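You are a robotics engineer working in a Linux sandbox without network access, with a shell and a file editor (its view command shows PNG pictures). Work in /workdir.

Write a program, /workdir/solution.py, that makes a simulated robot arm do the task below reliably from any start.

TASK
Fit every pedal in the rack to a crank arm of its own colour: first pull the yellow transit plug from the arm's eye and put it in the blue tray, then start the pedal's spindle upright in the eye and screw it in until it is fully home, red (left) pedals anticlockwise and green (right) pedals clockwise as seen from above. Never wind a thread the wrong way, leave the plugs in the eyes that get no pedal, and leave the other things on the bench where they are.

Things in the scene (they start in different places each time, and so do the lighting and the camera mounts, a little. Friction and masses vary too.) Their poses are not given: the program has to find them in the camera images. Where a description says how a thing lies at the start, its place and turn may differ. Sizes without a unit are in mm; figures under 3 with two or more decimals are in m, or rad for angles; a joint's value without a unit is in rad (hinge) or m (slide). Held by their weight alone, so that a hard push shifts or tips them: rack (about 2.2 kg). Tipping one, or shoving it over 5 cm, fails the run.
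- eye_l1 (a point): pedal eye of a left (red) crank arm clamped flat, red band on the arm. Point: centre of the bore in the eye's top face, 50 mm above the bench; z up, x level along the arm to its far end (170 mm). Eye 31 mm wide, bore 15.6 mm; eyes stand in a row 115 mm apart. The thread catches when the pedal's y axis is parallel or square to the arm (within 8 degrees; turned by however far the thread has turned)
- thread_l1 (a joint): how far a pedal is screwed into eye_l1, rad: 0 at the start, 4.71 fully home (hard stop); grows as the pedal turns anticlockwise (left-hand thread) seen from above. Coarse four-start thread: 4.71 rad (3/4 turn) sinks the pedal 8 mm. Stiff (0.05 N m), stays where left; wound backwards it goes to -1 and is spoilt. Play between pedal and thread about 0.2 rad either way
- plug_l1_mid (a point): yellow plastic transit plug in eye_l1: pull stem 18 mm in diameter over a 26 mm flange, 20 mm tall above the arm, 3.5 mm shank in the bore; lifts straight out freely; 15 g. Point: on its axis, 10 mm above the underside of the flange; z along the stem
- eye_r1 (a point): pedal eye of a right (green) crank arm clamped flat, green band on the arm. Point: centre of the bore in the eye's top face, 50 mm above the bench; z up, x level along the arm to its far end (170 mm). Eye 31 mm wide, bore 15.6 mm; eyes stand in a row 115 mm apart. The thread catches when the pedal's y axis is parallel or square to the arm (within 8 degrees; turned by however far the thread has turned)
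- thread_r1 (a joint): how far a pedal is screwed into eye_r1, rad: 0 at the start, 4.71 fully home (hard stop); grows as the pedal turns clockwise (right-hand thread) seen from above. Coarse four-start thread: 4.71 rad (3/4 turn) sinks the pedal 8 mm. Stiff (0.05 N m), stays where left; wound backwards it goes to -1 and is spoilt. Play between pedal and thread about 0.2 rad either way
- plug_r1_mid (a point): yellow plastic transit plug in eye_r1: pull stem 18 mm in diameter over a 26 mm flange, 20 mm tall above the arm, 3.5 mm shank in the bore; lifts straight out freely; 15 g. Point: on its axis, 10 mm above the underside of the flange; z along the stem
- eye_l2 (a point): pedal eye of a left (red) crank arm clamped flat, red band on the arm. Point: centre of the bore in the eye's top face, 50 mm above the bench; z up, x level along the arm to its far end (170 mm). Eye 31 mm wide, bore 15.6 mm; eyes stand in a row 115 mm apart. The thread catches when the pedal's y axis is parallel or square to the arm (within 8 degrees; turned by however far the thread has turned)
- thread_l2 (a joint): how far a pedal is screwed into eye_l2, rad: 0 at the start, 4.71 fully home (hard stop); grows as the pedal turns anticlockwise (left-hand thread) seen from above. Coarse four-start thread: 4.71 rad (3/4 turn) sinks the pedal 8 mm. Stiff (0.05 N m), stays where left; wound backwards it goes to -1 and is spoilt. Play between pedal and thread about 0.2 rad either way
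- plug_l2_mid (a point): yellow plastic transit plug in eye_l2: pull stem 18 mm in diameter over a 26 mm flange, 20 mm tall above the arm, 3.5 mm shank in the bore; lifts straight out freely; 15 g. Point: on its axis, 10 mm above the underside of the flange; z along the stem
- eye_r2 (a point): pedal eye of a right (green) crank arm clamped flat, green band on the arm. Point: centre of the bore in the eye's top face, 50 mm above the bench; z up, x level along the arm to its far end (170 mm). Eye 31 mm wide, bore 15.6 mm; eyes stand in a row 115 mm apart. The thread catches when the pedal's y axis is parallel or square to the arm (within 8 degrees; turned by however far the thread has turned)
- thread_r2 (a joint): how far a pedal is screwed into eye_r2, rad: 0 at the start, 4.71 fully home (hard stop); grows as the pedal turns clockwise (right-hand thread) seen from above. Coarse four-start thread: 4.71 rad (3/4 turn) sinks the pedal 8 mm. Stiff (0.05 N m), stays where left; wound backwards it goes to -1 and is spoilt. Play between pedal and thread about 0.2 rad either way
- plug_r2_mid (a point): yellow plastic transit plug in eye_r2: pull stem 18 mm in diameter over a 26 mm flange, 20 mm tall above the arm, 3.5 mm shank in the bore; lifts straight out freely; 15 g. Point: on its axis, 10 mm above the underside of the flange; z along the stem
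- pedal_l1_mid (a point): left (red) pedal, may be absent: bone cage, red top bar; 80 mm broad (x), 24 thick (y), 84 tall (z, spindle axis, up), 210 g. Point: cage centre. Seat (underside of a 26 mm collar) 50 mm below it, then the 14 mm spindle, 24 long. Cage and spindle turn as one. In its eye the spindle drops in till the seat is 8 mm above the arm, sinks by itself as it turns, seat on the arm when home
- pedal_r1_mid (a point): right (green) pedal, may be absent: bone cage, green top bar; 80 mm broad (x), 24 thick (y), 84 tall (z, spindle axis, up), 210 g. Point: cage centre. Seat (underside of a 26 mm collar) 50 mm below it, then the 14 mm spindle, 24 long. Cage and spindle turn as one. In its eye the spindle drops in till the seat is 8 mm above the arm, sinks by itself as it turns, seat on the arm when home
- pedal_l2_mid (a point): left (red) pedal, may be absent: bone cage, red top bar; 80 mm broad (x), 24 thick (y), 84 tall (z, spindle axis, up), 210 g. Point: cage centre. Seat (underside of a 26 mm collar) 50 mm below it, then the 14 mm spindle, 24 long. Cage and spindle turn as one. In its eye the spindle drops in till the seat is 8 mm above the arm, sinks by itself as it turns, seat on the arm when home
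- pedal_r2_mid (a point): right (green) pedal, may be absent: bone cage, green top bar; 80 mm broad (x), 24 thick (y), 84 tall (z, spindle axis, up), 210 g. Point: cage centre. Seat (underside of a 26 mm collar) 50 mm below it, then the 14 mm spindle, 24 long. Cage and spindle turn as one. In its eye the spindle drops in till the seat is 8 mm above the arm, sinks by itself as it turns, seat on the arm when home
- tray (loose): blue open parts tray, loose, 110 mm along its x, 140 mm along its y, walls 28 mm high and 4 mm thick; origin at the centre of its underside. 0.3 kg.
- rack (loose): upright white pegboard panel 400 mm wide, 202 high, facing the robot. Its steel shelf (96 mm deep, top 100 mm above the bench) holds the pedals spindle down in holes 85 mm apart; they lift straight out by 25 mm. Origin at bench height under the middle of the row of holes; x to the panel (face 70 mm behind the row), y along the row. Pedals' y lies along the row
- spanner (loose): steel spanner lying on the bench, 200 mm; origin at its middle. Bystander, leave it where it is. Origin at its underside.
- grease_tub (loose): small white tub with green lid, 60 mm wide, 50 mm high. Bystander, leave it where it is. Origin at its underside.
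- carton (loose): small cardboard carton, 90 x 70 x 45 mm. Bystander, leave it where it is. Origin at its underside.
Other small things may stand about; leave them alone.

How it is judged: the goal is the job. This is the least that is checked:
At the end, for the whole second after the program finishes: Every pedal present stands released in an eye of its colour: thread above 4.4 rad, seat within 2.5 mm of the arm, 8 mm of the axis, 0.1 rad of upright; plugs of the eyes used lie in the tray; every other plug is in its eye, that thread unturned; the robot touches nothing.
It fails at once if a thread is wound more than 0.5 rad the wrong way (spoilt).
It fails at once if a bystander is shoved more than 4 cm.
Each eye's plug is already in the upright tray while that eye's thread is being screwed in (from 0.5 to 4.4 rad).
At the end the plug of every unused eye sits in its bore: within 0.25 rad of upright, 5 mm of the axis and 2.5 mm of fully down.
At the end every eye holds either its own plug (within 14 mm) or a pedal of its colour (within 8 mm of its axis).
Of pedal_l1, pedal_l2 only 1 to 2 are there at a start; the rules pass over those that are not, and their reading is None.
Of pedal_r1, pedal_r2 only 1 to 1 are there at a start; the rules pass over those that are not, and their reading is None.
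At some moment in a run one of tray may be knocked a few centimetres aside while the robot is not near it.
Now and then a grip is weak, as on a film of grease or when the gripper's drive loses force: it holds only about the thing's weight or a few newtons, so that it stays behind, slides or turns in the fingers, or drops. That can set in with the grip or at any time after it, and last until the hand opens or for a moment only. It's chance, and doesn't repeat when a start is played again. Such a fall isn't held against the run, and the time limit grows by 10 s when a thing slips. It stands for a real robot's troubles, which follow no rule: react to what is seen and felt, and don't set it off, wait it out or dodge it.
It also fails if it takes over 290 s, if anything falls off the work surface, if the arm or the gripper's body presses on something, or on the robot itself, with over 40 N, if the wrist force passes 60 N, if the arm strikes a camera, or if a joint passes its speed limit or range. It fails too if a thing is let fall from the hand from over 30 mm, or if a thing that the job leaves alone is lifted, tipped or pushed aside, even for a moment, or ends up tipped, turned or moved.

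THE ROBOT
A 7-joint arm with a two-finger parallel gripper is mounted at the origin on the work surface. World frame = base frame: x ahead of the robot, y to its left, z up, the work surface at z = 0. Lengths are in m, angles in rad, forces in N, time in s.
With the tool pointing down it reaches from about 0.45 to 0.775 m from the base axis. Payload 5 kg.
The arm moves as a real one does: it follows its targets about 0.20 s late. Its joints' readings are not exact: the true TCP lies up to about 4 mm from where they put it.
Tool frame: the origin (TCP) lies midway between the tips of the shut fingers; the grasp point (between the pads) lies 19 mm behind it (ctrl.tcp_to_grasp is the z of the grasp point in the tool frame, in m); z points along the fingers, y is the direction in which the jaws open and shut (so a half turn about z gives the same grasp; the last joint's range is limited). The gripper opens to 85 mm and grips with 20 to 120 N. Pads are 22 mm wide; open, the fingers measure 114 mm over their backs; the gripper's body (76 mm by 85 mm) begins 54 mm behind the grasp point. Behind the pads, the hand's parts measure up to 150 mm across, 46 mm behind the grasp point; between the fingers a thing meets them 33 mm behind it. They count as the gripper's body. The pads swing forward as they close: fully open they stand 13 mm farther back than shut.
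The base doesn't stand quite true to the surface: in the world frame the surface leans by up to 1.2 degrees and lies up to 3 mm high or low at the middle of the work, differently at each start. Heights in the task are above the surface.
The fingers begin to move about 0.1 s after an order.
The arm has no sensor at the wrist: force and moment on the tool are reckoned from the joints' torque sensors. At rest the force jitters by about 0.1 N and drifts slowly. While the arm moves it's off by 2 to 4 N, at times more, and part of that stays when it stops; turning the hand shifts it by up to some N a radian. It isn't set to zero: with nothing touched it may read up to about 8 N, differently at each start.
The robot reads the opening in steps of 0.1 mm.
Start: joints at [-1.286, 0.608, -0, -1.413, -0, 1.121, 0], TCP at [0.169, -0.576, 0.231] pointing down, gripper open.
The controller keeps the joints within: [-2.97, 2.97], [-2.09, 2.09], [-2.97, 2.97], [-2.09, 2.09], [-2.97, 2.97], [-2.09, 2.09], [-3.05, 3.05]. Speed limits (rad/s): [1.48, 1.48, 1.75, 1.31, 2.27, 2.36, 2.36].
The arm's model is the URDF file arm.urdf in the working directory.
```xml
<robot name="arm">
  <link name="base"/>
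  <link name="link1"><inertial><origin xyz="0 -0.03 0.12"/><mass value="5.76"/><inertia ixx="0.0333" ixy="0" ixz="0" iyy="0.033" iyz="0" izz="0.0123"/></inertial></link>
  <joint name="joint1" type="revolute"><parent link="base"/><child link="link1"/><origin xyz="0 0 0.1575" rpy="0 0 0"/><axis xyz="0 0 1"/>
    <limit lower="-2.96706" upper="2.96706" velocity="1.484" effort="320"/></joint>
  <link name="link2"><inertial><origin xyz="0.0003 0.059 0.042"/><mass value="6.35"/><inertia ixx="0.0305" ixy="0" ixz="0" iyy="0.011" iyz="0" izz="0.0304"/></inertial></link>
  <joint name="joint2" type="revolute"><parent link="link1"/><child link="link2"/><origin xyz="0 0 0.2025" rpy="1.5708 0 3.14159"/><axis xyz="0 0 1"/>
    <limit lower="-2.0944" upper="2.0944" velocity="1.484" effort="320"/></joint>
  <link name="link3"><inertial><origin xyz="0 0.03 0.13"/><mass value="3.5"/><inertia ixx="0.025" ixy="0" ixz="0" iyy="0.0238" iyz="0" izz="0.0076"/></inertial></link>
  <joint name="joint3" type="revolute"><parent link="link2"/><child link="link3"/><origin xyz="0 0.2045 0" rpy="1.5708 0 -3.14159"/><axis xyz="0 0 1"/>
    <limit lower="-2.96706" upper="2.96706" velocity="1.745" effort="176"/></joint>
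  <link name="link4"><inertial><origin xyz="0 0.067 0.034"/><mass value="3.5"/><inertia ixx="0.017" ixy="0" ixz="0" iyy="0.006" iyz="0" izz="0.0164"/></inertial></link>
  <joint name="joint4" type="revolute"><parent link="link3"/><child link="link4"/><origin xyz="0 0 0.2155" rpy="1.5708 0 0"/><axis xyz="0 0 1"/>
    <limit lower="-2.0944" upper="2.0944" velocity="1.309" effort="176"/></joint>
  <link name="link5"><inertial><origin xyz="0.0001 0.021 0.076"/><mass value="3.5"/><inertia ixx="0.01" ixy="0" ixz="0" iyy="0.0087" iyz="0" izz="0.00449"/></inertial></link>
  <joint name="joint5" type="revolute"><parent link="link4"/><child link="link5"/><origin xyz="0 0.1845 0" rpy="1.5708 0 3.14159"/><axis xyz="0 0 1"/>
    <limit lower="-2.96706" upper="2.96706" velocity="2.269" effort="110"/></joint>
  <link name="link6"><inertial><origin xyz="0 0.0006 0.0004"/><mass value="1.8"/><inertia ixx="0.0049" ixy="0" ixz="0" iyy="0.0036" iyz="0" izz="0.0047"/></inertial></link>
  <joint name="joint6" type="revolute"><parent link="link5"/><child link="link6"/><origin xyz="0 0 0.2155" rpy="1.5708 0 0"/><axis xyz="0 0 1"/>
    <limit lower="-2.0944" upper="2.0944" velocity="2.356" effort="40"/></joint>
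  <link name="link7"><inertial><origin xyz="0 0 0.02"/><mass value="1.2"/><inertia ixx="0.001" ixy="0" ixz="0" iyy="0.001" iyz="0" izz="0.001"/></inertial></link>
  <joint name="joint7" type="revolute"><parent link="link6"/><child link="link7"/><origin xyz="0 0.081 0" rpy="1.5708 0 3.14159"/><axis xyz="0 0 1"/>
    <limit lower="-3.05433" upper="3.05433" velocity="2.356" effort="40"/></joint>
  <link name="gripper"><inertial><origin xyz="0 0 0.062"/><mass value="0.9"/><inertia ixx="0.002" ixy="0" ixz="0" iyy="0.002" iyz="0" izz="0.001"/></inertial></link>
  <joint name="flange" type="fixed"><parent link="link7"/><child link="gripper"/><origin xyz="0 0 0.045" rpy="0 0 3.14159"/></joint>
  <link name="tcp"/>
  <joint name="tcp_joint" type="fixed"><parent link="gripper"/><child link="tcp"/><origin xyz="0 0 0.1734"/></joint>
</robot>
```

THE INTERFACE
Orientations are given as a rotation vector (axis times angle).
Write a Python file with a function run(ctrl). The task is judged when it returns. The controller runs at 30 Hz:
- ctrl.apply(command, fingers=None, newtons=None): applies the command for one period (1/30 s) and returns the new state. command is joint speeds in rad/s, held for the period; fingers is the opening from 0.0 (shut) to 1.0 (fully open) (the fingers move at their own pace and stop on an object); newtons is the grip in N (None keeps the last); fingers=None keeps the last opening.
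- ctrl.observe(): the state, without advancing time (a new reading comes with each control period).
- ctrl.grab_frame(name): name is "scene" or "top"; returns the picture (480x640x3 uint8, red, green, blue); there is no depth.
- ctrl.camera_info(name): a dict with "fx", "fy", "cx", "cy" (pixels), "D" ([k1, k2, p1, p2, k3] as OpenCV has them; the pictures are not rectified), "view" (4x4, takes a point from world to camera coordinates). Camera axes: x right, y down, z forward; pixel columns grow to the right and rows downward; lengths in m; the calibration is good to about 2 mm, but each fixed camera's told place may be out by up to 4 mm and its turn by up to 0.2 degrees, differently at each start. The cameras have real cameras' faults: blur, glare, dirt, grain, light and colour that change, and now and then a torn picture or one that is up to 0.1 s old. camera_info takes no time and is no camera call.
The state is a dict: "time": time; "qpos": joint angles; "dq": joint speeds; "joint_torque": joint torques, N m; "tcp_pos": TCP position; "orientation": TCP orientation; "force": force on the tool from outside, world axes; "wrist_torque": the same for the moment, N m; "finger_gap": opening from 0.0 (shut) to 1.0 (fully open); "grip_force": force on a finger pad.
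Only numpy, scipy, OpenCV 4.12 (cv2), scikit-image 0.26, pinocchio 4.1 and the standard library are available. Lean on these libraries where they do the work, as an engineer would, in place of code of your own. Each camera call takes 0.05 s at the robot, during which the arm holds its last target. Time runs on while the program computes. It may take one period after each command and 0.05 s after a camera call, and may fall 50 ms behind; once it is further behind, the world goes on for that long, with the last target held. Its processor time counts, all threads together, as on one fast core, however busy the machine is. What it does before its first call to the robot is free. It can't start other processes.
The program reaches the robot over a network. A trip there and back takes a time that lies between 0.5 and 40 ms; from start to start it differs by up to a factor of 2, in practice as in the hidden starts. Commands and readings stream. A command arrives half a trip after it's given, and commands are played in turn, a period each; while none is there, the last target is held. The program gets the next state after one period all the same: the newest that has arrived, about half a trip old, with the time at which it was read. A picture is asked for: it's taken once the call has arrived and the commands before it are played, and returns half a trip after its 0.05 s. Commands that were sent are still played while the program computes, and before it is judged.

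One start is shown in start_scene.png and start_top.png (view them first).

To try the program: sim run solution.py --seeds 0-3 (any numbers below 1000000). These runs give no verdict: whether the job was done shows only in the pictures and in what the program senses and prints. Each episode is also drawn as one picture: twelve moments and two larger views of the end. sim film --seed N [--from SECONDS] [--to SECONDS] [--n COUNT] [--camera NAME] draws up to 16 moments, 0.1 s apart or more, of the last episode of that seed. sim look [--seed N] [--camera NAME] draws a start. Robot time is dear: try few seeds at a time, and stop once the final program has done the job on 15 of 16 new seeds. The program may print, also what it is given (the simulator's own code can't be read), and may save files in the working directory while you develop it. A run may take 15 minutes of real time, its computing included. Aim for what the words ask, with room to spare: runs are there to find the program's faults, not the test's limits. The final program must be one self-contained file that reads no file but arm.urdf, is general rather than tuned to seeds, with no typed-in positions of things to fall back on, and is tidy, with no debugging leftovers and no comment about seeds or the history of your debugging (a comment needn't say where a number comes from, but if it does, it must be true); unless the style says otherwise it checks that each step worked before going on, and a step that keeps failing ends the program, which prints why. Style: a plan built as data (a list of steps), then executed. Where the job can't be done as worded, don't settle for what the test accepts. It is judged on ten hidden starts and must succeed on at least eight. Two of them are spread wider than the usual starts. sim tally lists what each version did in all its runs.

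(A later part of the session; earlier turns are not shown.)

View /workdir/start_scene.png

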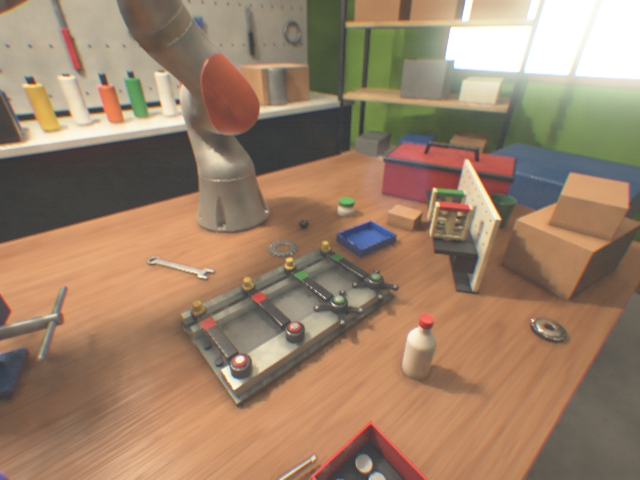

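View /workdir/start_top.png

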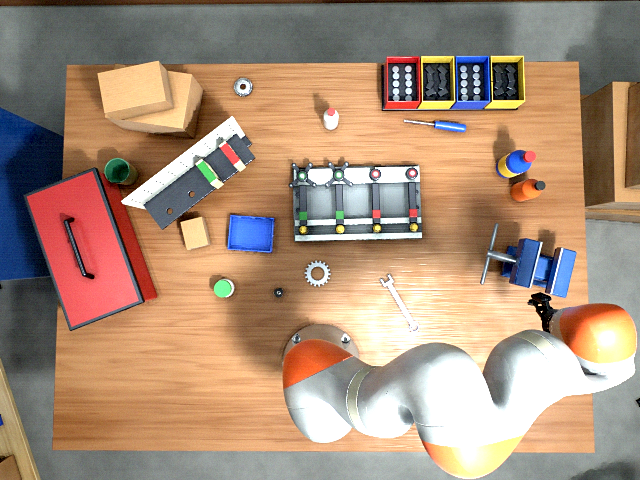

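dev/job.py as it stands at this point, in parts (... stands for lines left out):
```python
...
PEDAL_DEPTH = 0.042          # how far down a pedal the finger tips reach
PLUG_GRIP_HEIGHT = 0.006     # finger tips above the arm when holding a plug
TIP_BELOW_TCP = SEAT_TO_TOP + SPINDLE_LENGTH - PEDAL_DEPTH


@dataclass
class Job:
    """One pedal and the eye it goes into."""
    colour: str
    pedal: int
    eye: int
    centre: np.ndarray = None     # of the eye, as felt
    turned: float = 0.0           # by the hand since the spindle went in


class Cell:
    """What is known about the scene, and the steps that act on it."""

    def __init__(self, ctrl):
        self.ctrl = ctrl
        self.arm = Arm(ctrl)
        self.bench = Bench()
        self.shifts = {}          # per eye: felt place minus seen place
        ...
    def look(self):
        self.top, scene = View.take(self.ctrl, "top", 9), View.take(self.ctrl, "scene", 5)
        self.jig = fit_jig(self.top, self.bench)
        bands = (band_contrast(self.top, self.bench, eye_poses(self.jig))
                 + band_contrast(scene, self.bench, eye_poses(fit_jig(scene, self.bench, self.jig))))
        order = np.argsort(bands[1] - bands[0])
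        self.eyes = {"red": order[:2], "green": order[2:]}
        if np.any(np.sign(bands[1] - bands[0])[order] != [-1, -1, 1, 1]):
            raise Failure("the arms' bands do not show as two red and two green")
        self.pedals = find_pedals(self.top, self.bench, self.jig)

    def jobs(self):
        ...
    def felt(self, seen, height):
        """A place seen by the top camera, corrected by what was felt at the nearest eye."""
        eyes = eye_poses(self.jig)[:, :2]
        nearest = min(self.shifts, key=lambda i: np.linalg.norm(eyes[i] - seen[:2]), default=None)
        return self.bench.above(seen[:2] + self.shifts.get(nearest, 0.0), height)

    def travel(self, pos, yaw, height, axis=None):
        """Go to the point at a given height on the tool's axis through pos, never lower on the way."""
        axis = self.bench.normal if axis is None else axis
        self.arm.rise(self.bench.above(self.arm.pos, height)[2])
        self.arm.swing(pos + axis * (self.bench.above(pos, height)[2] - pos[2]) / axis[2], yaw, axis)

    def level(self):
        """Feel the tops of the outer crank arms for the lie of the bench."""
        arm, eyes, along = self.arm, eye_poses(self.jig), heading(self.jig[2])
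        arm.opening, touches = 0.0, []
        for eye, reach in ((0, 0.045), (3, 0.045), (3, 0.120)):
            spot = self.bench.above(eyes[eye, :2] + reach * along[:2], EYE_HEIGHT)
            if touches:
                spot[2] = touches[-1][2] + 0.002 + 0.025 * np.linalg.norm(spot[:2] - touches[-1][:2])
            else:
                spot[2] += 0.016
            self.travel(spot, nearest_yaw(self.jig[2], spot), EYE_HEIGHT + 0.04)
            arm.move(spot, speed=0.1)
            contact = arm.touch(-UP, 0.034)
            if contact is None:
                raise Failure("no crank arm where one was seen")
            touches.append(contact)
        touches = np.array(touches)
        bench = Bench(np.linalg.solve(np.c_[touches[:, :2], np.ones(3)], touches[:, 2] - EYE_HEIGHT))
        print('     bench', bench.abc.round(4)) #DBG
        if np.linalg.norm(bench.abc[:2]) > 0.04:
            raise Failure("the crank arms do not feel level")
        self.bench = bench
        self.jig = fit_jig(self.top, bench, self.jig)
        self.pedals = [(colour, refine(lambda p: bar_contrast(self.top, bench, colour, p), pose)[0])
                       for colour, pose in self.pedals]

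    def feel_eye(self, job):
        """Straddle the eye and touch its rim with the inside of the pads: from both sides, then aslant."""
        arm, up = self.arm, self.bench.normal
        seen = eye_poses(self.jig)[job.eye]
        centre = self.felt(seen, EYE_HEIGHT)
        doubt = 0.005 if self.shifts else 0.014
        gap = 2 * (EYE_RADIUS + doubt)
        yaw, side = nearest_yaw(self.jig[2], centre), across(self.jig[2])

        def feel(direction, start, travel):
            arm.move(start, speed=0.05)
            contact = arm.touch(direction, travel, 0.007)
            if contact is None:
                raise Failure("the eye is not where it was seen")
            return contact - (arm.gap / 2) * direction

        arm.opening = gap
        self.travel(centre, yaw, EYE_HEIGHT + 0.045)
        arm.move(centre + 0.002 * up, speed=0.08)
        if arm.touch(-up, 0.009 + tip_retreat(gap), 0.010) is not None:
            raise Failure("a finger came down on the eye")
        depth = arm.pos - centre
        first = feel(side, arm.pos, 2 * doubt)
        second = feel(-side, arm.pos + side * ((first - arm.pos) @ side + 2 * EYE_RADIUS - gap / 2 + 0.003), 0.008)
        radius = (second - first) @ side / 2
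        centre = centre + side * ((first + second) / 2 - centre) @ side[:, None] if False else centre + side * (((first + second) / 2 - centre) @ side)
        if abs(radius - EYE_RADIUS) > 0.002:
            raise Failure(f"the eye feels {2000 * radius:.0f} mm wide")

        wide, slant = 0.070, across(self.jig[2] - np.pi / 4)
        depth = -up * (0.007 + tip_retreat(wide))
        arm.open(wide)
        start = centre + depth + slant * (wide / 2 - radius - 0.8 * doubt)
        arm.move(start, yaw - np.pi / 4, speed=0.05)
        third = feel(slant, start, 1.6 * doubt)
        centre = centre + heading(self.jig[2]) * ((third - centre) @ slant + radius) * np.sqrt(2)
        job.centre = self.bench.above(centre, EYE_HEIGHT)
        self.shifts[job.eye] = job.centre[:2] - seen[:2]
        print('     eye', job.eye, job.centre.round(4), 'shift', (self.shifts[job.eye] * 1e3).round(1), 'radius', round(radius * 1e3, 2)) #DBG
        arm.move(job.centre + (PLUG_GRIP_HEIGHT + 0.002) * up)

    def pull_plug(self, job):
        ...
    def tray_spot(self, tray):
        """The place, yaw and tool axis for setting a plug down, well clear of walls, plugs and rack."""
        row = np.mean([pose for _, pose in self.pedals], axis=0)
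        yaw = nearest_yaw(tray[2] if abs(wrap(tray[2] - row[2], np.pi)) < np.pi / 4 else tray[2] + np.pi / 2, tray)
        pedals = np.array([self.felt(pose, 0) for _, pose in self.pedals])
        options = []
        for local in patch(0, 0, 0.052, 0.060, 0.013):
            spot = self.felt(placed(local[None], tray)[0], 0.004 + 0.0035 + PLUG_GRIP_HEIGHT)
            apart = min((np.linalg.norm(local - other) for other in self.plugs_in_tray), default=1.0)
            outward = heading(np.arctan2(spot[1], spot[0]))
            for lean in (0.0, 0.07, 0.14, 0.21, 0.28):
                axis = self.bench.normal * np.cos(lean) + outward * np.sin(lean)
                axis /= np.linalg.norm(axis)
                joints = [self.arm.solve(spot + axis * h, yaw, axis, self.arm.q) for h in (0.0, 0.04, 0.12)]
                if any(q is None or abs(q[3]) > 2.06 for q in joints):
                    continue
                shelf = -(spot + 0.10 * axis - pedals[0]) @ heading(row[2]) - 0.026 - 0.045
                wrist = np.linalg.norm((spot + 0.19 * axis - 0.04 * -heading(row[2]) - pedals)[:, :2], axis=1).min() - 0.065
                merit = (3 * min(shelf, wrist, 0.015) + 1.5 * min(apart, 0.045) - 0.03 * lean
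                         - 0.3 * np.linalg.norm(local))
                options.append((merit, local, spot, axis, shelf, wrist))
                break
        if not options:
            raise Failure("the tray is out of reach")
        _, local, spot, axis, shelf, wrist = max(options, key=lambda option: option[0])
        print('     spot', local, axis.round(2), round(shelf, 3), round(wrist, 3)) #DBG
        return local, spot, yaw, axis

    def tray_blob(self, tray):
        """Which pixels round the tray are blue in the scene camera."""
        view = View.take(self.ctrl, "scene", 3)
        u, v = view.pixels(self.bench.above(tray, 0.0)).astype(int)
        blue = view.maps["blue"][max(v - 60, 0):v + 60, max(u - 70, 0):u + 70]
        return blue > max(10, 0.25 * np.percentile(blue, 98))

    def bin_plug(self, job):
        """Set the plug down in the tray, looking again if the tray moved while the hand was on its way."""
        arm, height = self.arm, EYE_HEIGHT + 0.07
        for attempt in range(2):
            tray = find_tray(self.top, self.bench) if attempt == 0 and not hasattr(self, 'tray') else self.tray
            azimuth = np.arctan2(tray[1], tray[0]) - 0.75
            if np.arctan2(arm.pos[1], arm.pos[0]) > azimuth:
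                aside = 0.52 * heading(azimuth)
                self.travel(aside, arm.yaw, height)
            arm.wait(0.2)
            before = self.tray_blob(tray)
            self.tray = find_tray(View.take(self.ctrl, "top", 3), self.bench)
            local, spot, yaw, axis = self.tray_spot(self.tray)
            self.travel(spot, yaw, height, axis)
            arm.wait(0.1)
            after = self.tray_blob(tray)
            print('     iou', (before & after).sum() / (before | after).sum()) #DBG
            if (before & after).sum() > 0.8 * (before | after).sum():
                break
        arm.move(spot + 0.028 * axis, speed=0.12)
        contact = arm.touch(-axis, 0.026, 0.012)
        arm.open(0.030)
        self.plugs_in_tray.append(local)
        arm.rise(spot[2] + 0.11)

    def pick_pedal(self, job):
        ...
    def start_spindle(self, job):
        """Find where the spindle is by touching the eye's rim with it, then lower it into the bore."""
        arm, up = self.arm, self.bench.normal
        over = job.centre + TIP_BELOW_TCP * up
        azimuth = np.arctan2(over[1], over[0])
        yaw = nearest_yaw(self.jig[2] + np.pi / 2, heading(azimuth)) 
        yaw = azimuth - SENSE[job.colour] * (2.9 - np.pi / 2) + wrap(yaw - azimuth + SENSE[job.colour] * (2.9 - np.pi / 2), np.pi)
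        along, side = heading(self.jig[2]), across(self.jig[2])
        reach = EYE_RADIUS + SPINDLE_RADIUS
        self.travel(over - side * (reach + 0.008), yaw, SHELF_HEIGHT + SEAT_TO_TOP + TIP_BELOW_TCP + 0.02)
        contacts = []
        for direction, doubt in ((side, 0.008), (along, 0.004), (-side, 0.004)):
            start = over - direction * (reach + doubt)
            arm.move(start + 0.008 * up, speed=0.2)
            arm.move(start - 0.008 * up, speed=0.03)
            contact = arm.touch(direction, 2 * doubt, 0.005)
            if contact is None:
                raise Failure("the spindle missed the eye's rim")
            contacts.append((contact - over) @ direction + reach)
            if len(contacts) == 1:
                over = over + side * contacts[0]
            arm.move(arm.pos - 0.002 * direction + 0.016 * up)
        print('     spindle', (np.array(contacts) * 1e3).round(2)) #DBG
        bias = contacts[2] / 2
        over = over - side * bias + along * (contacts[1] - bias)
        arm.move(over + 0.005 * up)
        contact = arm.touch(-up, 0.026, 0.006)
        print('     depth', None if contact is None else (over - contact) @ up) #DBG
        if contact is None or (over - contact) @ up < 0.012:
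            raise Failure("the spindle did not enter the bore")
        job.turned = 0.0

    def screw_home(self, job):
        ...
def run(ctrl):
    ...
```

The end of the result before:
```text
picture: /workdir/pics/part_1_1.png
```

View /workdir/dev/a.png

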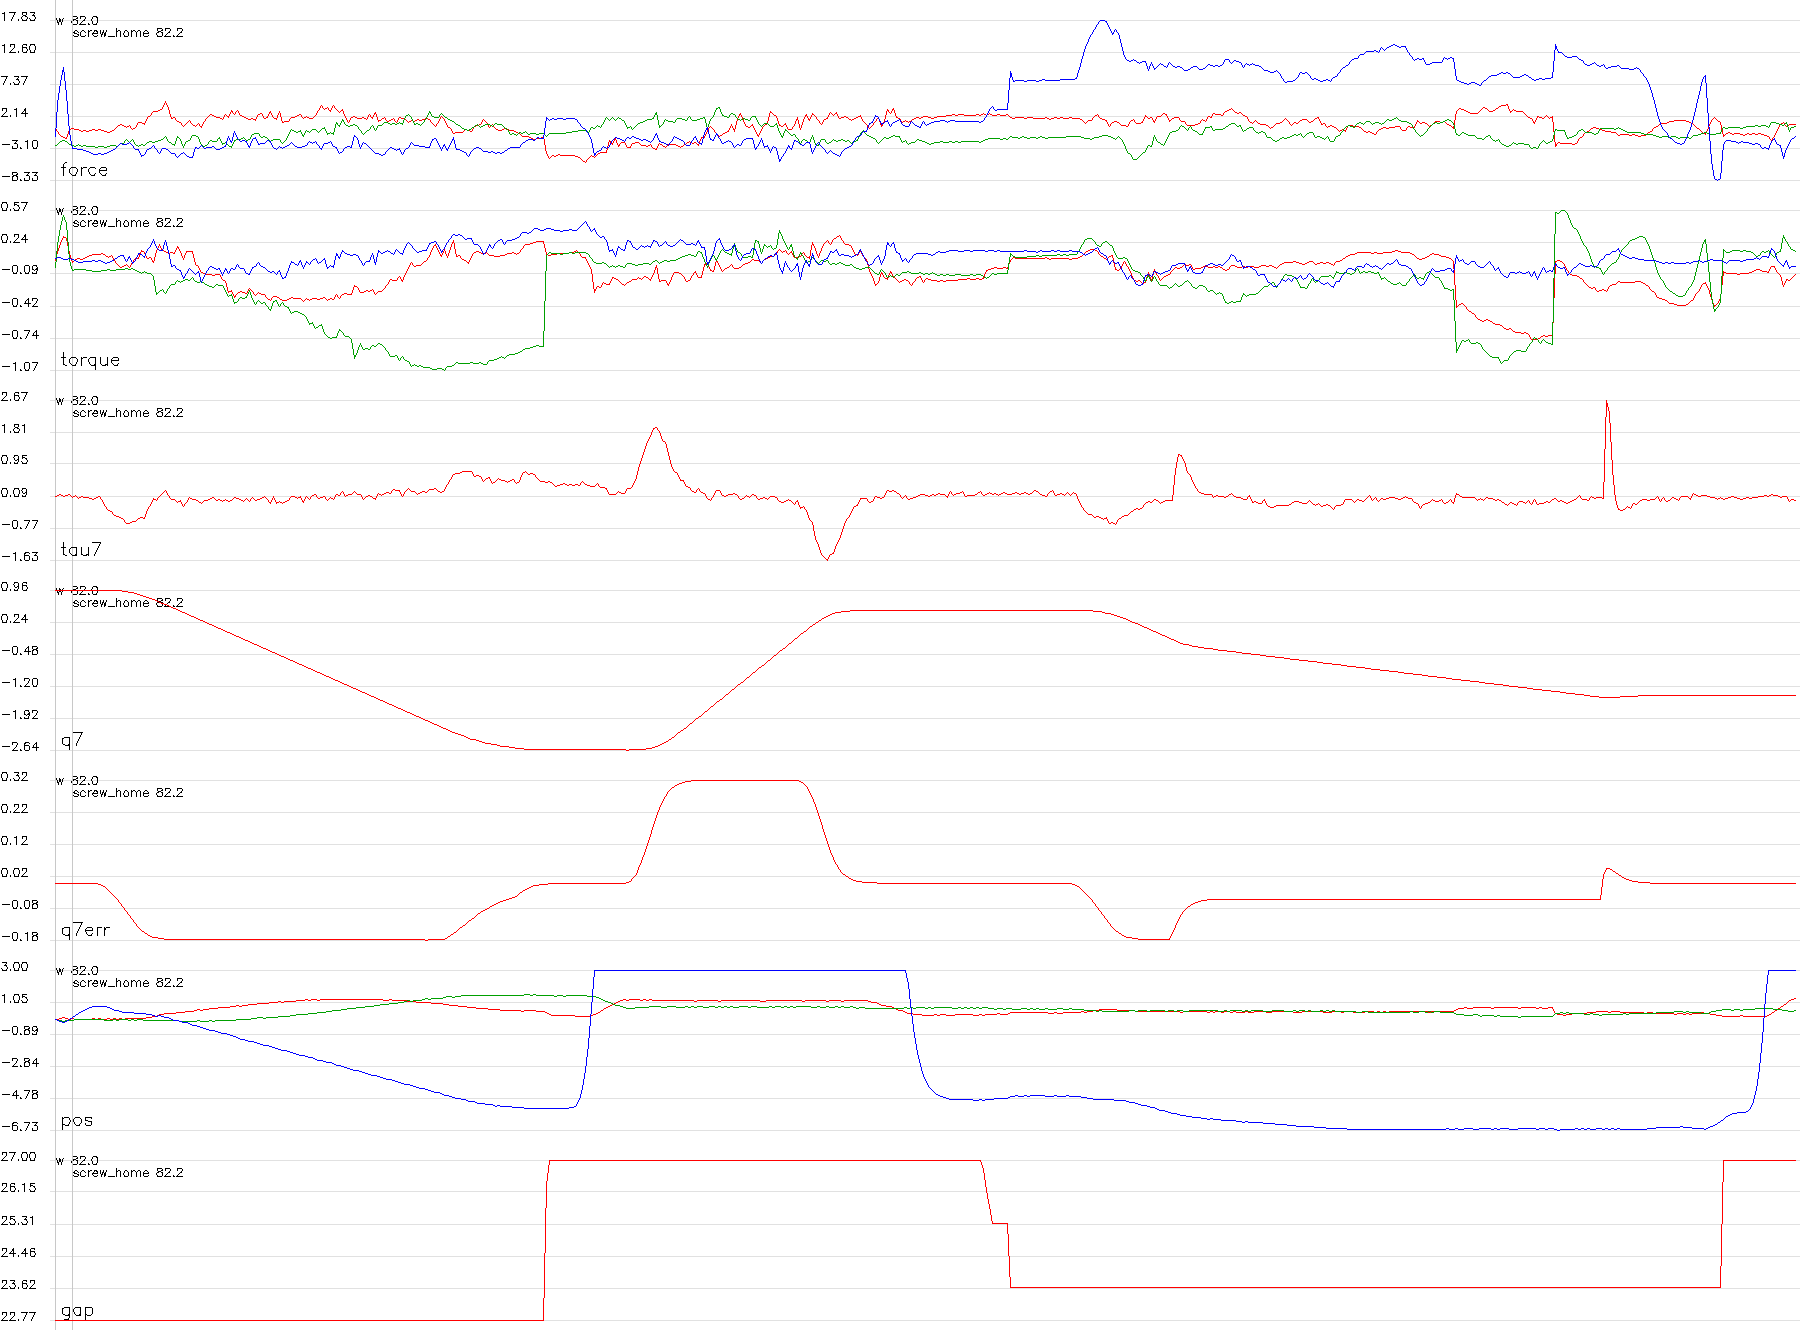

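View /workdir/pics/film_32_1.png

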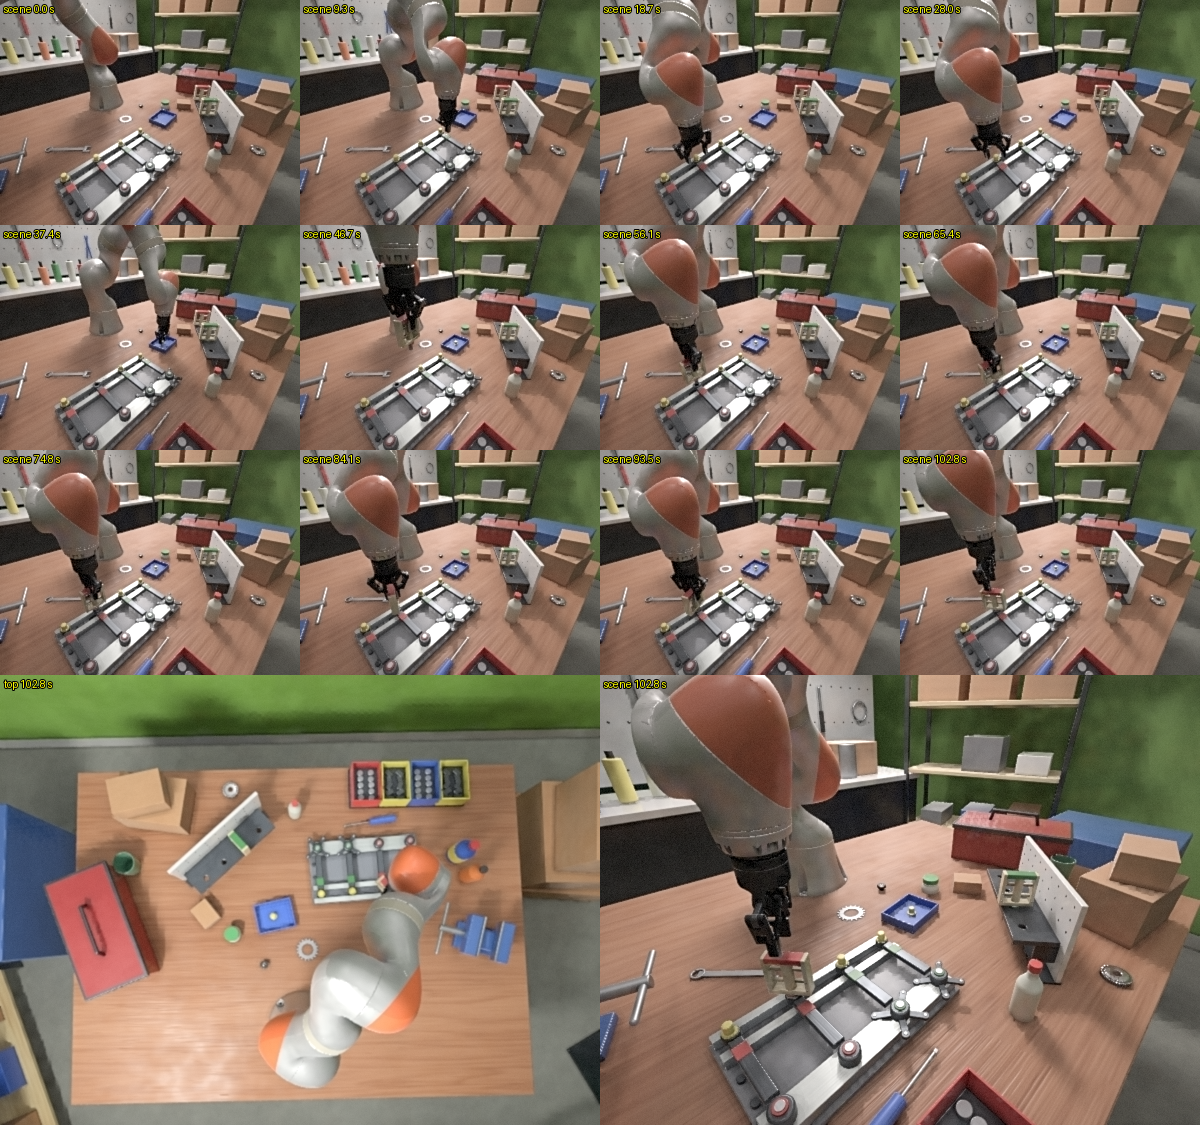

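```bash
cd /workdir; cat > dev/job.py <<'E'
# ---------------------------------------------------------------- the steps

PEDAL_DEPTH = 0.042          # how far down a pedal the finger tips reach
PEDAL_GRIP = 100.0
PEDAL_OPENING = 0.048
PLUG_GRIP_HEIGHT = 0.006     # finger tips above the arm when holding a plug
TIP_BELOW_TCP = SEAT_TO_TOP + SPINDLE_LENGTH - PEDAL_DEPTH
RACK_TOP = SHELF_HEIGHT + SEAT_TO_TOP
FULL_TURN = THREAD_TURN + THREAD_PLAY + 0.08
PITCH = THREAD_DEPTH / THREAD_TURN


@dataclass
class Job:
    """One pedal and the eye it goes into."""
    colour: str
    pedal: int
    eye: int
    centre: np.ndarray = None     # of the eye, as felt
    plug_binned: bool = False
    to_turn: float = FULL_TURN


class Cell:
    """What is known about the scene, and the steps that act on it."""

    def __init__(self, ctrl):
        self.ctrl = ctrl
        self.arm = Arm(ctrl)
        self.bench = Bench()
        self.shifts = {}          # per eye: felt place minus seen place
        self.plugs_in_tray = []
        self.jobs = []

    # -- helpers

    def felt(self, seen, height):
        """A place seen by the top camera, corrected by what was felt at the nearest eye."""
        eyes = eye_poses(self.jig)[:, :2]
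        nearest = min(self.shifts, key=lambda i: np.linalg.norm(eyes[i] - seen[:2]), default=None)
        return self.bench.above(seen[:2] + self.shifts.get(nearest, 0.0), height)

    def travel(self, pos, yaw, height, axis=None):
        """Go to the point at a given height on the tool's axis through pos, never lower on the way."""
        axis = self.bench.normal if axis is None else axis
        goal = pos + axis * (self.bench.above(pos, height)[2] - pos[2]) / axis[2]
        self.arm.rise(self.bench.above(self.arm.pos, height)[2])
        self.arm.swing(goal, yaw, axis)

    def stand_aside(self, azimuth, height):
        """Keep the arm at or to the right of an azimuth, so that the top camera sees past it."""
        if np.arctan2(self.arm.pos[1], self.arm.pos[0]) > azimuth:
            aside = 0.55 * heading(azimuth)
            self.travel(aside, nearest_yaw(self.arm.yaw, aside), height)
        self.arm.wait(0.2)

    # -- surveying

    def look(self):
        """Find the eyes, pedals and tray, and pair each pedal with an eye of its colour that is well within reach."""
        self.top, self.scene = View.take(self.ctrl, "top", 9), View.take(self.ctrl, "scene", 5)
        self.jig = fit_jig(self.top, self.bench)
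        red, green = (band_contrast(self.top, self.bench, eye_poses(self.jig))
                      + band_contrast(self.scene, self.bench, eye_poses(fit_jig(self.scene, self.bench, self.jig))))
        radius = np.linalg.norm(eye_poses(self.jig)[:, :2], axis=1)
        order = np.argsort(np.abs(radius - 0.53))
        free = {"red": [i for i in order if red[i] > green[i]], "green": [i for i in order if green[i] > red[i]]}
        if [len(eyes) for eyes in free.values()] != [2, 2]:
            raise Failure("the arms' bands do not show as two red and two green")
        self.pedals = find_pedals(self.top, self.bench, self.jig)
        self.tray = find_tray(self.top, self.bench)
        self.jobs = sorted((Job(colour, i, free[colour].pop(0)) for i, (colour, _) in enumerate(self.pedals)),
                           key=lambda job: job.eye)

    def level(self):
        """Feel the tops of the outer crank arms for the lie of the bench."""
        arm, eyes, along = self.arm, eye_poses(self.jig), heading(self.jig[2])
        arm.opening, touches = 0.0, []
        for eye, reach in ((0, 0.045), (3, 0.045), (3, 0.120)):
            spot = self.bench.above(eyes[eye, :2] + reach * along[:2], EYE_HEIGHT + 0.016)
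            if touches:
                spot[2] = touches[-1][2] + 0.003 + 0.025 * np.linalg.norm(spot[:2] - touches[-1][:2])
            self.travel(spot, nearest_yaw(self.jig[2], spot), EYE_HEIGHT + (0.045 if touches else 0.12))
            arm.move(spot, speed=0.12)
            contact = arm.touch(-UP, 0.034)
            if contact is None:
                raise Failure("no crank arm where one was seen")
            touches.append(contact)
        touches = np.array(touches)
        bench = Bench(np.linalg.solve(np.c_[touches[:, :2], np.ones(3)], touches[:, 2] - EYE_HEIGHT))
        print('     bench', bench.abc.round(4)) #DBG
        if np.linalg.norm(bench.abc[:2]) > 0.04:
            raise Failure("the crank arms do not feel level")
        self.bench = bench
        self.jig = fit_jig(self.top, bench, self.jig)
        self.pedals = [(colour, refine(lambda p: bar_contrast(self.top, bench, colour, p), pose)[0])
                       for colour, pose in self.pedals]

    def feel_eye(self, job):
        """Straddle the eye and touch its rim with the inside of the pads: from both sides, then aslant."""
        arm, up = self.arm, self.bench.normal
        seen = eye_poses(self.jig)[job.eye]
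        centre = self.felt(seen, EYE_HEIGHT)
        doubt = 0.006 if self.shifts and not self.again else 0.014
        gap = 2 * (EYE_RADIUS + doubt)
        yaw, side = nearest_yaw(self.jig[2], centre), across(self.jig[2])

        def feel(direction, travel):
            contact = arm.touch(direction, travel, 0.007)
            if contact is None:
                raise Failure("the eye is not where it was seen")
            return contact - (arm.gap / 2) * direction

        arm.rise(centre[2] + 0.04)
        arm.opening = gap
        self.travel(centre, yaw, EYE_HEIGHT + 0.045)
        arm.move(centre + (0.003 - tip_retreat(gap)) * up, speed=0.08)
        if arm.touch(-up, 0.010, 0.008) is not None:
            raise Failure("a finger came down on the eye")
        first = feel(side, 2 * doubt)
        arm.move(arm.pos + side * ((first - arm.pos) @ side + 2 * EYE_RADIUS - gap / 2 + 0.002), speed=0.05)
        second = feel(-side, 0.008)
        radius = (second - first) @ side / 2
        if abs(radius - EYE_RADIUS) > 0.002:
            raise Failure(f"the eye feels {2000 * radius:.0f} mm wide")
        centre = centre + side * (((first + second) / 2 - centre) @ side)

        wide, slant = 0.070, across(self.jig[2] - np.pi / 4)
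        arm.open(wide)
        arm.move(centre - up * (0.007 + tip_retreat(wide)) + slant * (wide / 2 - radius - 0.8 * doubt),
                 yaw - np.pi / 4, speed=0.05)
        third = feel(slant, 1.6 * doubt)
        centre = centre + heading(self.jig[2]) * ((third - centre) @ slant + radius) * np.sqrt(2)
        job.centre = self.bench.above(centre, EYE_HEIGHT)
        self.shifts[job.eye] = job.centre[:2] - seen[:2]
        print('     eye', job.eye, job.centre.round(4), 'shift', (self.shifts[job.eye] * 1e3).round(1), 'radius', round(radius * 1e3, 2)) #DBG
        arm.move(job.centre + PLUG_GRIP_HEIGHT * up)

    # -- plugs

    def pull_plug(self, job):
        arm, up = self.arm, self.bench.normal
        arm.grip(PLUG_STEM, 40.0)
        arm.move(arm.pos + 0.008 * up, speed=0.03)
        arm.rise(job.centre[2] + 0.07)

    def fetch_plug(self, job):
        dump(self, 'plug') #DBG
        raise SystemExit

    def fetch_pedal(self, job):
        dump(self, 'pedal') #DBG
        raise SystemExit

    def tray_spot(self):
        """The place, yaw and tool axis for setting a plug down, well clear of walls, plugs and rack."""
        tray, row = self.tray, np.mean([pose[2] for _, pose in self.pedals])
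        yaw = nearest_yaw(row + wrap(tray[2] - row, np.pi / 2), tray)
        pedals = np.array([self.felt(pose, 0) for _, pose in self.pedals])
        options = []
        for local in patch(0, 0, 0.048, 0.064, 0.010):
            spot = self.felt(placed(local[None], tray)[0], 0.008 + PLUG_GRIP_HEIGHT)
            apart = min((np.linalg.norm(local - other) for other in self.plugs_in_tray), default=1.0)
            outward = heading(np.arctan2(spot[1], spot[0]))
            for lean in np.linspace(0, 0.35, 6):
                axis = self.bench.normal + outward * np.tan(lean)
                axis /= np.linalg.norm(axis)
                joints = [self.arm.solve(spot + axis * h, yaw, axis, self.arm.q) for h in (0.0, 0.04, 0.12)]
                if all(q is not None and abs(q[3]) < 2.06 for q in joints):
                    shelf = (pedals[0] - spot - 0.10 * axis) @ heading(row) - 0.071
                    wrist = np.linalg.norm((pedals - 0.04 * heading(row) - spot - 0.19 * axis)[:, :2], axis=1).min() - 0.065
                    merit = (3 * min(shelf, wrist, 0.015) + 1.5 * min(apart, 0.048) - 0.03 * lean
                             - 0.15 * abs(local[0]) + 0.1 * min(abs(local[1]), 0.025))
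                    options.append((merit, local, spot, axis, shelf, wrist))
                    break
        if not options:
            raise Failure("the tray is out of reach")
        _, local, spot, axis, shelf, wrist = max(options, key=lambda option: option[0])
        print('     spot', local.round(3), axis.round(2), round(shelf, 3), round(wrist, 3)) #DBG
        return local, spot, yaw, axis

    def tray_blob(self, tray):
        """Which pixels round the tray are blue in the scene camera."""
        view = View.take(self.ctrl, "scene", 3)
        u, v = view.pixels(self.bench.above(tray, 0.0)).astype(int)
        blue = view.maps["blue"][max(v - 60, 0):v + 60, max(u - 70, 0):u + 70]
        return blue > max(10, 0.25 * np.percentile(blue, 98))

    def bin_plug(self, job):
        """Set the plug down in the tray, looking again if the tray moved while the hand was on its way."""
        arm, height = self.arm, EYE_HEIGHT + 0.07
        if job.plug_binned:
            return
        for _ in range(2):
            last = self.tray
            self.stand_aside(np.arctan2(last[1], last[0]) - 0.75, height)
            before = self.tray_blob(last)
            self.tray = find_tray(View.take(self.ctrl, "top", 3), self.bench)
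            self.tray[2] = last[2] + wrap(self.tray[2] - last[2], np.pi)
            local, spot, yaw, axis = self.tray_spot()
            self.travel(spot, yaw, height, axis)
            arm.wait(0.1)
            after = self.tray_blob(last)
            print('     iou', round((before & after).sum() / (before | after).sum(), 2), self.tray.round(3)) #DBG
            if (before & after).sum() > 0.82 * (before | after).sum():
                break
        arm.move(spot + 0.028 * axis, speed=0.12)
        contact = arm.touch(-axis, 0.026, 0.010)
        if contact is not None and (contact - spot) @ axis > 0.015:
            self.plugs_in_tray.append(local)
            raise Failure("something is in the way in the tray")
        arm.open(0.030)
        self.plugs_in_tray.append(local)
        job.plug_binned = True
        arm.rise(spot[2] + 0.11)

    # -- pedals

    def pick_pedal(self, job):
        arm, up = self.arm, self.bench.normal
        pose = self.pedals[job.pedal][1]
        top = self.felt(pose, RACK_TOP)
        arm.opening = PEDAL_OPENING
        self.travel(top, nearest_yaw(np.mean([p[2] for _, p in self.pedals]), top), RACK_TOP + 0.03)
        arm.move(top - PEDAL_DEPTH * up, speed=0.08)
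        before = arm.pos #DBG
        arm.grip(PEDAL_THICKNESS, PEDAL_GRIP)
        print('     gave', ((arm.pos - before) * 1e3).round(1)) #DBG
        arm.move(arm.pos + 0.030 * up, speed=0.05)
        arm.rise(top[2] + TIP_BELOW_TCP + 0.02)

    def carry_pedal(self, job):
        """Bring the pedal over its eye, its y along the arm, with the last joint wound back for the turn."""
        azimuth = np.arctan2(job.centre[1], job.centre[0])
        wound = azimuth - SENSE[job.colour] * (2.9 - np.pi / 2)
        yaw = wound + wrap(self.jig[2] + np.pi / 2 - wound, np.pi)
        self.travel(job.centre, yaw, RACK_TOP + TIP_BELOW_TCP + 0.015)
        self.arm.move(job.centre + (TIP_BELOW_TCP + 0.045) * self.bench.normal, speed=0.25)
        self.arm.wait(0.2)
        dump(self, 'hover', job) #DBG

    def start_spindle(self, job):
        """Lower the spindle into the bore, feeling for the rim or the bore's wall if it does not go in."""
        arm, up, side = self.arm, self.bench.normal, across(self.jig[2])
        over = job.centre + TIP_BELOW_TCP * up

        def lower():
            contact = arm.touch(-up, (arm.pos - over) @ up + 0.022, 0.007)
            if contact is None:
                raise Failure("the spindle finds no bottom")
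            print('     depth', round(1e3 * (over - contact) @ up, 1)) #DBG
            return (over - contact) @ up

        arm.move(over + 0.005 * up, speed=0.08)
        depth = lower()
        if depth < 0.003:
            reach, ends = EYE_RADIUS + SPINDLE_RADIUS, []
            for direction, start in ((side, -reach - 0.008), (-side, 2 * reach + 0.001)):
                arm.move(arm.pos + up * ((over - arm.pos) @ up + 0.005))
                arm.move((ends[0] + 0.011 * up if ends else over + 0.005 * up) + side * start)
                if arm.touch(-up, 0.011, 0.008) is not None:
                    raise Failure("the spindle came down on the rim")
                ends.append(arm.touch(direction, 0.020))
                if ends[-1] is None:
                    raise Failure("the spindle missed the eye's rim")
            arm.move(arm.pos + 0.011 * up)
            arm.move(over + 0.004 * up + side * ((np.mean(ends, axis=0) - over) @ side))
            depth = lower()
        if 0.003 <= depth < 0.012:
            for direction in (heading(self.jig[2]), side):
                start, walls = arm.pos, []
                for sign in (1, -1):
                    walls.append(arm.touch(sign * direction, 0.008, 0.004))
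                    if walls[-1] is None:
                        raise Failure("the spindle is not in the bore")
                arm.move(start + direction * ((np.mean(walls, axis=0) - start) @ direction))
            depth = lower()
        if depth < 0.012:
            raise Failure("the spindle did not enter the bore")

    def turn(self, job, angle):
        """Turn the held pedal about the eye's axis, sinking with the thread and giving way to any real force."""
        arm, up, sense = self.arm, self.bench.normal, SENSE[job.colour]
        arm.wait(0.2)
        rest, yaw = arm.force, arm.yaw
        offset = arm.pos - job.centre
        offset -= up * (offset @ up)
        hub, done, rate = arm.pos - offset, 0.0, 0.0
        print('     offset', (offset * 1e3).round(1), 'turn', round(angle, 2)) #DBG
        while done < angle:
            rate = min(rate + 2 * DT, 1.0, 0.15 + 2.5 * (angle - done))
            advance = min(rate * DT, angle - done + 1e-9)
            done += advance
            job.to_turn -= advance
            hub = hub - up * PITCH * advance + np.array([0.001, 0.001, 0.0004]) * DT * deadband(arm.force - rest, 5.0)
            arm.step(hub + pin.exp3(up * sense * done) @ offset, yaw + sense * done)
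        arm.wait(0.35)

    def let_go(self, job):
        self.arm.open(PEDAL_OPENING)
        self.arm.rise(job.centre[2] + SEAT_TO_TOP + THREAD_DEPTH + 0.008)

    def screw_in(self, job):
        """Turn the pedal home, taking a fresh hold half a turn back whenever the last joint runs out."""
        arm, up, sense = self.arm, self.bench.normal, SENSE[job.colour]
        while job.to_turn > 0.001:
            if not arm.held:
                arm.opening = PEDAL_OPENING
                back = np.pi * ((2.98 - sense * arm.q[6]) // np.pi if 2.98 + sense * arm.q[6] < job.to_turn else 0)
                arm.move(job.centre + (SEAT_TO_TOP + THREAD_DEPTH + 0.008) * up, arm.yaw - sense * back)
                arm.move(job.centre + (SEAT_TO_TOP - PEDAL_DEPTH + PITCH * job.to_turn) * up, speed=0.1)
                arm.grip(PEDAL_THICKNESS, PEDAL_GRIP)
                arm.move(arm.pos + 0.0005 * up)
            room = 2.98 + sense * arm.q[6]
            self.turn(job, job.to_turn if job.to_turn <= room else min(room, job.to_turn - 0.5))
            self.let_go(job)

    def check_home(self, job):
        """Touch the pedal's top: its height tells how much thread is left."""
        arm, up = self.arm, self.bench.normal
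        home = job.centre + SEAT_TO_TOP * up
        arm.open(0.0)
        arm.move(home + (THREAD_DEPTH + 0.003) * up)
        contact = arm.touch(-up, THREAD_DEPTH + 0.008, 0.005)
        arm.rise(home[2] + 0.025)
        if contact is None:
            raise Failure("the pedal is not in its eye")
        proud = (contact - home) @ up
        print('     proud', round(proud * 1e3, 2)) #DBG

    def retire(self):
        self.arm.opening = PEDAL_OPENING
        self.stand_aside(-1.2, RACK_TOP + 0.04)
        dump(self, 'end') #DBG


# ---------------------------------------------------------------- the plan

@dataclass
class Step:
    action: callable
    job: Job = None
    if_dropped: tuple = ()        # the actions that take this step's place when the held thing is lost

    def __str__(self):
        name = self.action.__name__.replace("_", " ")
        return f"{name} ({self.job.colour}, eye {self.job.eye + 1})" if self.job else name


def make_plan(cell):
    plan = [Step(cell.level)]
    for job in cell.jobs:
        plan += [Step(cell.feel_eye, job), Step(cell.pull_plug, job, (cell.fetch_plug,)),
                 Step(cell.bin_plug, job, (cell.fetch_plug, cell.bin_plug))]
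    for job in cell.jobs:
        plan += [Step(cell.pick_pedal, job, (cell.fetch_pedal,)), Step(cell.carry_pedal, job, (cell.fetch_pedal,)),
                 Step(cell.start_spindle, job, (cell.fetch_pedal,)), Step(cell.screw_in, job), Step(cell.check_home, job)]
    return plan + [Step(cell.retire)]


def dump(cell, kind, job=None):
    if kind in ('plug', 'pedal'):
        cell.arm.open(0.05); cell.stand_aside(-1.2, 0.28)
    d = {n: [cell.ctrl.grab_frame(n) for _ in range(3)] for n in (('scene',) if kind == 'hover' else ('top', 'scene'))}
    for n in ('top', 'scene'): d[n + '_info'] = cell.ctrl.camera_info(n)
    d.update(kind=kind, pos=cell.arm.pos, yaw=cell.arm.yaw, abc=cell.bench.abc, jig=cell.jig, shifts=dict(cell.shifts), job=job and dict(job.__dict__))
    DUMPS.append(d)
DUMPS = []


def run(ctrl):
    import pickle, time
    cell = Cell(ctrl)
    try:
        cell.again = False
        cell.look()
        plan = make_plan(cell)
        while plan:
            step = plan.pop(0)
            cell.arm.tag = step.action.__name__
            print(round(cell.arm.state["time"], 1), step)
            try:
                step.action(*[step.job] if step.job else [])
            except Dropped as e:
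                print("DROP", cell.arm.state["time"])
                plan[:0] = [Step(a, step.job) for a in step.if_dropped]
    except (Failure, SystemExit) as e:
        print("FAIL", e)
    finally:
        name = '%.3f_%.3f' % tuple(cell.jig[:2])
        print('log', name)
        pickle.dump(cell.arm.log, open('data/log_%s.pkl' % name, 'wb'))
        pickle.dump((cell.top.__dict__, cell.scene.__dict__, DUMPS), open('data/dump_%s.pkl' % name, 'wb'))
E
sed -i "/print('   tray'/d; /print('   bars'/d" dev/vis.py; sed -i "/print('     touch'/d" dev/arm.py
cat dev/head.py dev/vis.py dev/arm.py dev/job.py > dev/x.py; sim run dev/x.py --seeds 2-5
```

```text
seed 2: ran (172.06 s, 0.94 s of it while the program computed)
  peaks (forces smoothed over 0.04 s; joint_speed as a share of its limit): {'wrist_N': 19.81, 'joint_speed': 0.69}
  printed:
    0.0 level
         bench [ 0.0025  0.0139 -0.0043]
    15.9 feel eye (red, eye 2)
         eye 1 [ 0.4154 -0.3489  0.0419] shift [-4.9  1.2] radius 14.67
    28.4 pull plug (red, eye 2)
         grip 16.1 39 [-1.5  1.1  6. ]
    31.0 bin plug (red, eye 2)
         spot [ 0.    -0.032] [-0.   -0.01  1.  ] 0.145 0.112
         iou 0.99 [ 0.466  0.034 -0.291]
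    38.3 feel eye (green, eye 3)
         eye 2 [ 0.4213 -0.2339  0.0435] shift [-5.6  1.4] radius 14.65
    47.7 pull plug (green, eye 3)
         grip 16.1 39 [-1.4  0.9  6.8]
    50.3 bin plug (green, eye 3)
         spot [0.    0.032] [-0.   -0.01  1.  ] 0.078 0.045
         iou 0.99 [ 0.505  0.008 -0.303]
    58.4 feel eye (red, eye 4)
         eye 3 [ 0.4273 -0.1189  0.0451] shift [-6.4  1.6] radius 14.64
    67.8 pull plug (red, eye 4)
         grip 16.1 39 [-1.3 -0.1  7.5]
    70.4 bin plug (red, eye 4)
         spot [-0.024 -0.006] [-0.   -0.01  1.  ] 0.122 0.09
         iou 0.98 [ 0.505  0.008 -0.303]
    78.7 pick pedal (red, eye 2)
         grip 22.9 98 [-0.4  0.4  3. ]
         gave [0. 0. 0.]
    85.4 carry pedal (red, eye 2)
    88.1 start spindle (red, eye 2)
         depth 16.4
    92.7 screw in (red, eye 2)
         offset [-0. -0. -0.] turn 3.89
         grip 23.5 92 [-0.9  0.8  7.7]
         offset [ 0. -0. -0.] turn 1.1
    106.9 check home (red, eye 2)
         proud 1.97
    110.5 pick pedal (green, eye 3)
         grip 22.9 98 [-1.1 -0.2  3.8]
         gave [0. 0. 0.]
    117.5 carry pedal (green, eye 3)
    120.2 start spindle (green, eye 3)
         depth 16.3
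    124.7 screw in (green, eye 3)
         offset [ 0.  0. -0.] turn 4.99
    131.8 check home (green, eye 3)
         proud 1.96
    135.4 pick pedal (red, eye 4)
         grip 23.2 67 [0.2 0.2 2.5]
         gave [0. 0. 0.]
    142.8 carry pedal (red, eye 4)
    145.4 start spindle (red, eye 4)
         depth 16.2
    150.0 screw in (red, eye 4)
         offset [ 0. -0. -0.] turn 4.31
         grip 23.6 92 [-1.1  0.1  9.9]
         offset [ 0.  0. -0.] turn 0.68
    164.2 check home (red, eye 4)
         proud 1.94
    167.8 retire
    log 0.424_-0.293
seed 3: ran (173.09 s, 0.9 s of it while the program computed)
  peaks (forces smoothed over 0.04 s; joint_speed as a share of its limit): {'wrist_N': 19.38, 'joint_speed': 0.69}
  printed:
    0.0 level
         bench [ 0.0198  0.0056 -0.0137]
    15.7 feel eye (green, eye 2)
         eye 1 [ 0.4518 -0.2794  0.0437] shift [0.4 5.1] radius 14.67
    29.3 pull plug (green, eye 2)
         grip 16.1 39 [-1.   0.6  6. ]
    31.9 bin plug (green, eye 2)
         spot [ 0.    -0.032] [-0.02 -0.01  1.  ] 0.086 0.079
         iou 0.98 [0.462 0.156 0.214]
    39.3 feel eye (red, eye 3)
         eye 2 [ 0.45   -0.1643  0.0443] shift [-0.3  5.2] radius 14.68
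    48.9 pull plug (red, eye 3)
         grip 16.1 39 [-1.8  0.1  7.2]
    51.5 bin plug (red, eye 3)
         spot [0.    0.032] [-0.02 -0.01  1.  ] 0.116 0.084
         iou 0.94 [0.417 0.152 0.214]
    59.6 feel eye (red, eye 4)
         eye 3 [ 0.4479 -0.0492  0.0449] shift [-1.2  5.4] radius 14.66
    69.0 pull plug (red, eye 4)
         grip 16.7 24 [ 0.4 -0.2 -0. ]
    71.6 bin plug (red, eye 4)
         spot [ 0.024 -0.006] [-0.02 -0.01  1.  ] 0.1 0.079
         iou 0.92 [0.417 0.152 0.215]
    79.8 pick pedal (green, eye 2)
         grip 22.9 98 [-0.2  0.3  3.6]
         gave [0. 0. 0.]
    86.4 carry pedal (green, eye 2)
    89.3 start spindle (green, eye 2)
         depth 16.2
    93.8 screw in (green, eye 2)
         offset [ 0. -0.  0.] turn 4.99
    100.9 check home (green, eye 2)
         proud 1.92
    104.6 pick pedal (red, eye 3)
         grip 22.9 98 [-0.4 -0.1  3. ]
         gave [0. 0. 0.]
    112.1 carry pedal (red, eye 3)
    114.5 start spindle (red, eye 3)
         depth 16.2
    119.0 screw in (red, eye 3)
         offset [ 0. -0.  0.] turn 4.17
         grip 23.5 93 [-0.8  0.5  9.1]
         offset [0. 0. 0.] turn 0.82
    133.3 check home (red, eye 3)
         proud 1.93
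    136.9 pick pedal (red, eye 4)
         grip 22.9 98 [-0.7  0.1  4.2]
         gave [0. 0. 0.]
    143.8 carry pedal (red, eye 4)
    146.3 start spindle (red, eye 4)
         depth 16.5
    150.9 screw in (red, eye 4)
         offset [ 0.  0. -0.] turn 4.41
         grip 23.8 5 [ 0.3 -0.8  0.3]
         offset [ 0. -0.  0.] turn 0.58
    165.1 check home (red, eye 4)
         proud 1.96
    168.7 retire
    log 0.451_-0.227
seed 4: ran (36.24 s, 0.46 s of it while the program computed)
  peaks (forces smoothed over 0.04 s; joint_speed as a share of its limit): {'wrist_N': 18.65, 'joint_speed': 0.62}
  printed:
    0.0 level
         bench [-0.012  -0.0036  0.0058]
    15.2 feel eye (red, eye 2)
         eye 1 [ 0.4586 -0.3169  0.0514] shift [5.9 2.3] radius 14.67
    29.1 pull plug (red, eye 2)
         grip 17.9 0 [-0.4  0.1 -0.5]
    DROP 31.4583
    31.5 fetch plug (red, eye 2)
    FAIL 
    log 0.456_-0.262
seed 5: ran (190.47 s, 0.94 s of it while the program computed)
  peaks (forces smoothed over 0.04 s; joint_speed as a share of its limit): {'wrist_N': 16.81, 'joint_speed': 0.69}
  printed:
    0.0 level
         bench [-0.0007  0.017  -0.0032]
    16.3 feel eye (red, eye 1)
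         eye 0 [ 0.5015 -0.4456  0.0389] shift [3.7 1. ] radius 14.67
    29.9 pull plug (red, eye 1)
         grip 16.1 39 [-0.2  1.2  3.3]
    32.5 bin plug (red, eye 1)
         spot [ 0.    -0.032] [ 0.   -0.02  1.  ] 0.052 0.021
         iou 0.91 [ 0.517  0.073 -0.236]
    40.1 feel eye (green, eye 3)
         eye 2 [ 0.5075 -0.2153  0.0428] shift [2.3 1.4] radius 14.65
    49.5 pull plug (green, eye 3)
         grip 16.1 39 [-1.   0.5  5.3]
    52.1 bin plug (green, eye 3)
         spot [-0.024  0.019] [ 0.   -0.02  1.  ] 0.043 0.017
         iou 0.87 [ 0.517  0.073 -0.236]
    60.3 feel eye (red, eye 4)
         eye 3 [ 0.5104 -0.1002  0.0447] shift [1.5 1.6] radius 14.66
    69.7 pull plug (red, eye 4)
         grip 16.1 39 [-1.4  0.5  6. ]
    72.3 bin plug (red, eye 4)
         spot [-0.012 -0.006] [ 0.   -0.02  1.  ] 0.048 0.015
         iou 0.86 [ 0.517  0.073 -0.235]
    80.1 pick pedal (red, eye 1)
         grip 22.9 97 [-0.7  0.7  4.2]
         gave [-0.1  0.2  0. ]
    86.6 carry pedal (red, eye 1)
    90.0 start spindle (red, eye 1)
         depth 0.3
         depth 16.3
    105.2 screw in (red, eye 1)
         offset [-0.1 -3.  -0.1] turn 3.84
         grip 23.6 21 [0.1 0.  1.3]
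         offset [-0. -0.  0.] turn 1.15
    119.4 check home (red, eye 1)
         proud 1.98
    123.1 pick pedal (green, eye 3)
         grip 22.9 98 [-0.3 -0.2  3.4]
         gave [0. 0. 0.]
    130.0 carry pedal (green, eye 3)
    132.6 start spindle (green, eye 3)
         depth 13.5
    136.8 screw in (green, eye 3)
         offset [-0.  0. -0.] turn 4.49
         grip 23.8 91 [-0.8  0.2  7.9]
         offset [ 0. -0.  0.] turn 0.5
    151.0 check home (green, eye 3)
         proud 1.95
    154.7 pick pedal (red, eye 4)
         grip 22.9 98 [-0.2  0.1  4.5]
         gave [0. 0. 0.]
    161.3 carry pedal (red, eye 4)
    163.7 start spindle (red, eye 4)
         depth 16.2
    168.2 screw in (red, eye 4)
         offset [-0. -0.  0.] turn 4.36
         grip 23.8 91 [-1.4  0.7  8.4]
         offset [-0. -0. -0.] turn 0.63
    182.5 check home (red, eye 4)
         proud 1.97
    186.1 retire
    log 0.503_-0.274
seed 2 drawn, picture: /workdir/pics/film_36_2.png
seed 3 drawn, picture: /workdir/pics/film_36_3.png
seed 4 drawn, picture: /workdir/pics/film_36_4.png
seed 5 drawn, picture: /workdir/pics/film_36_5.png
4 run
```

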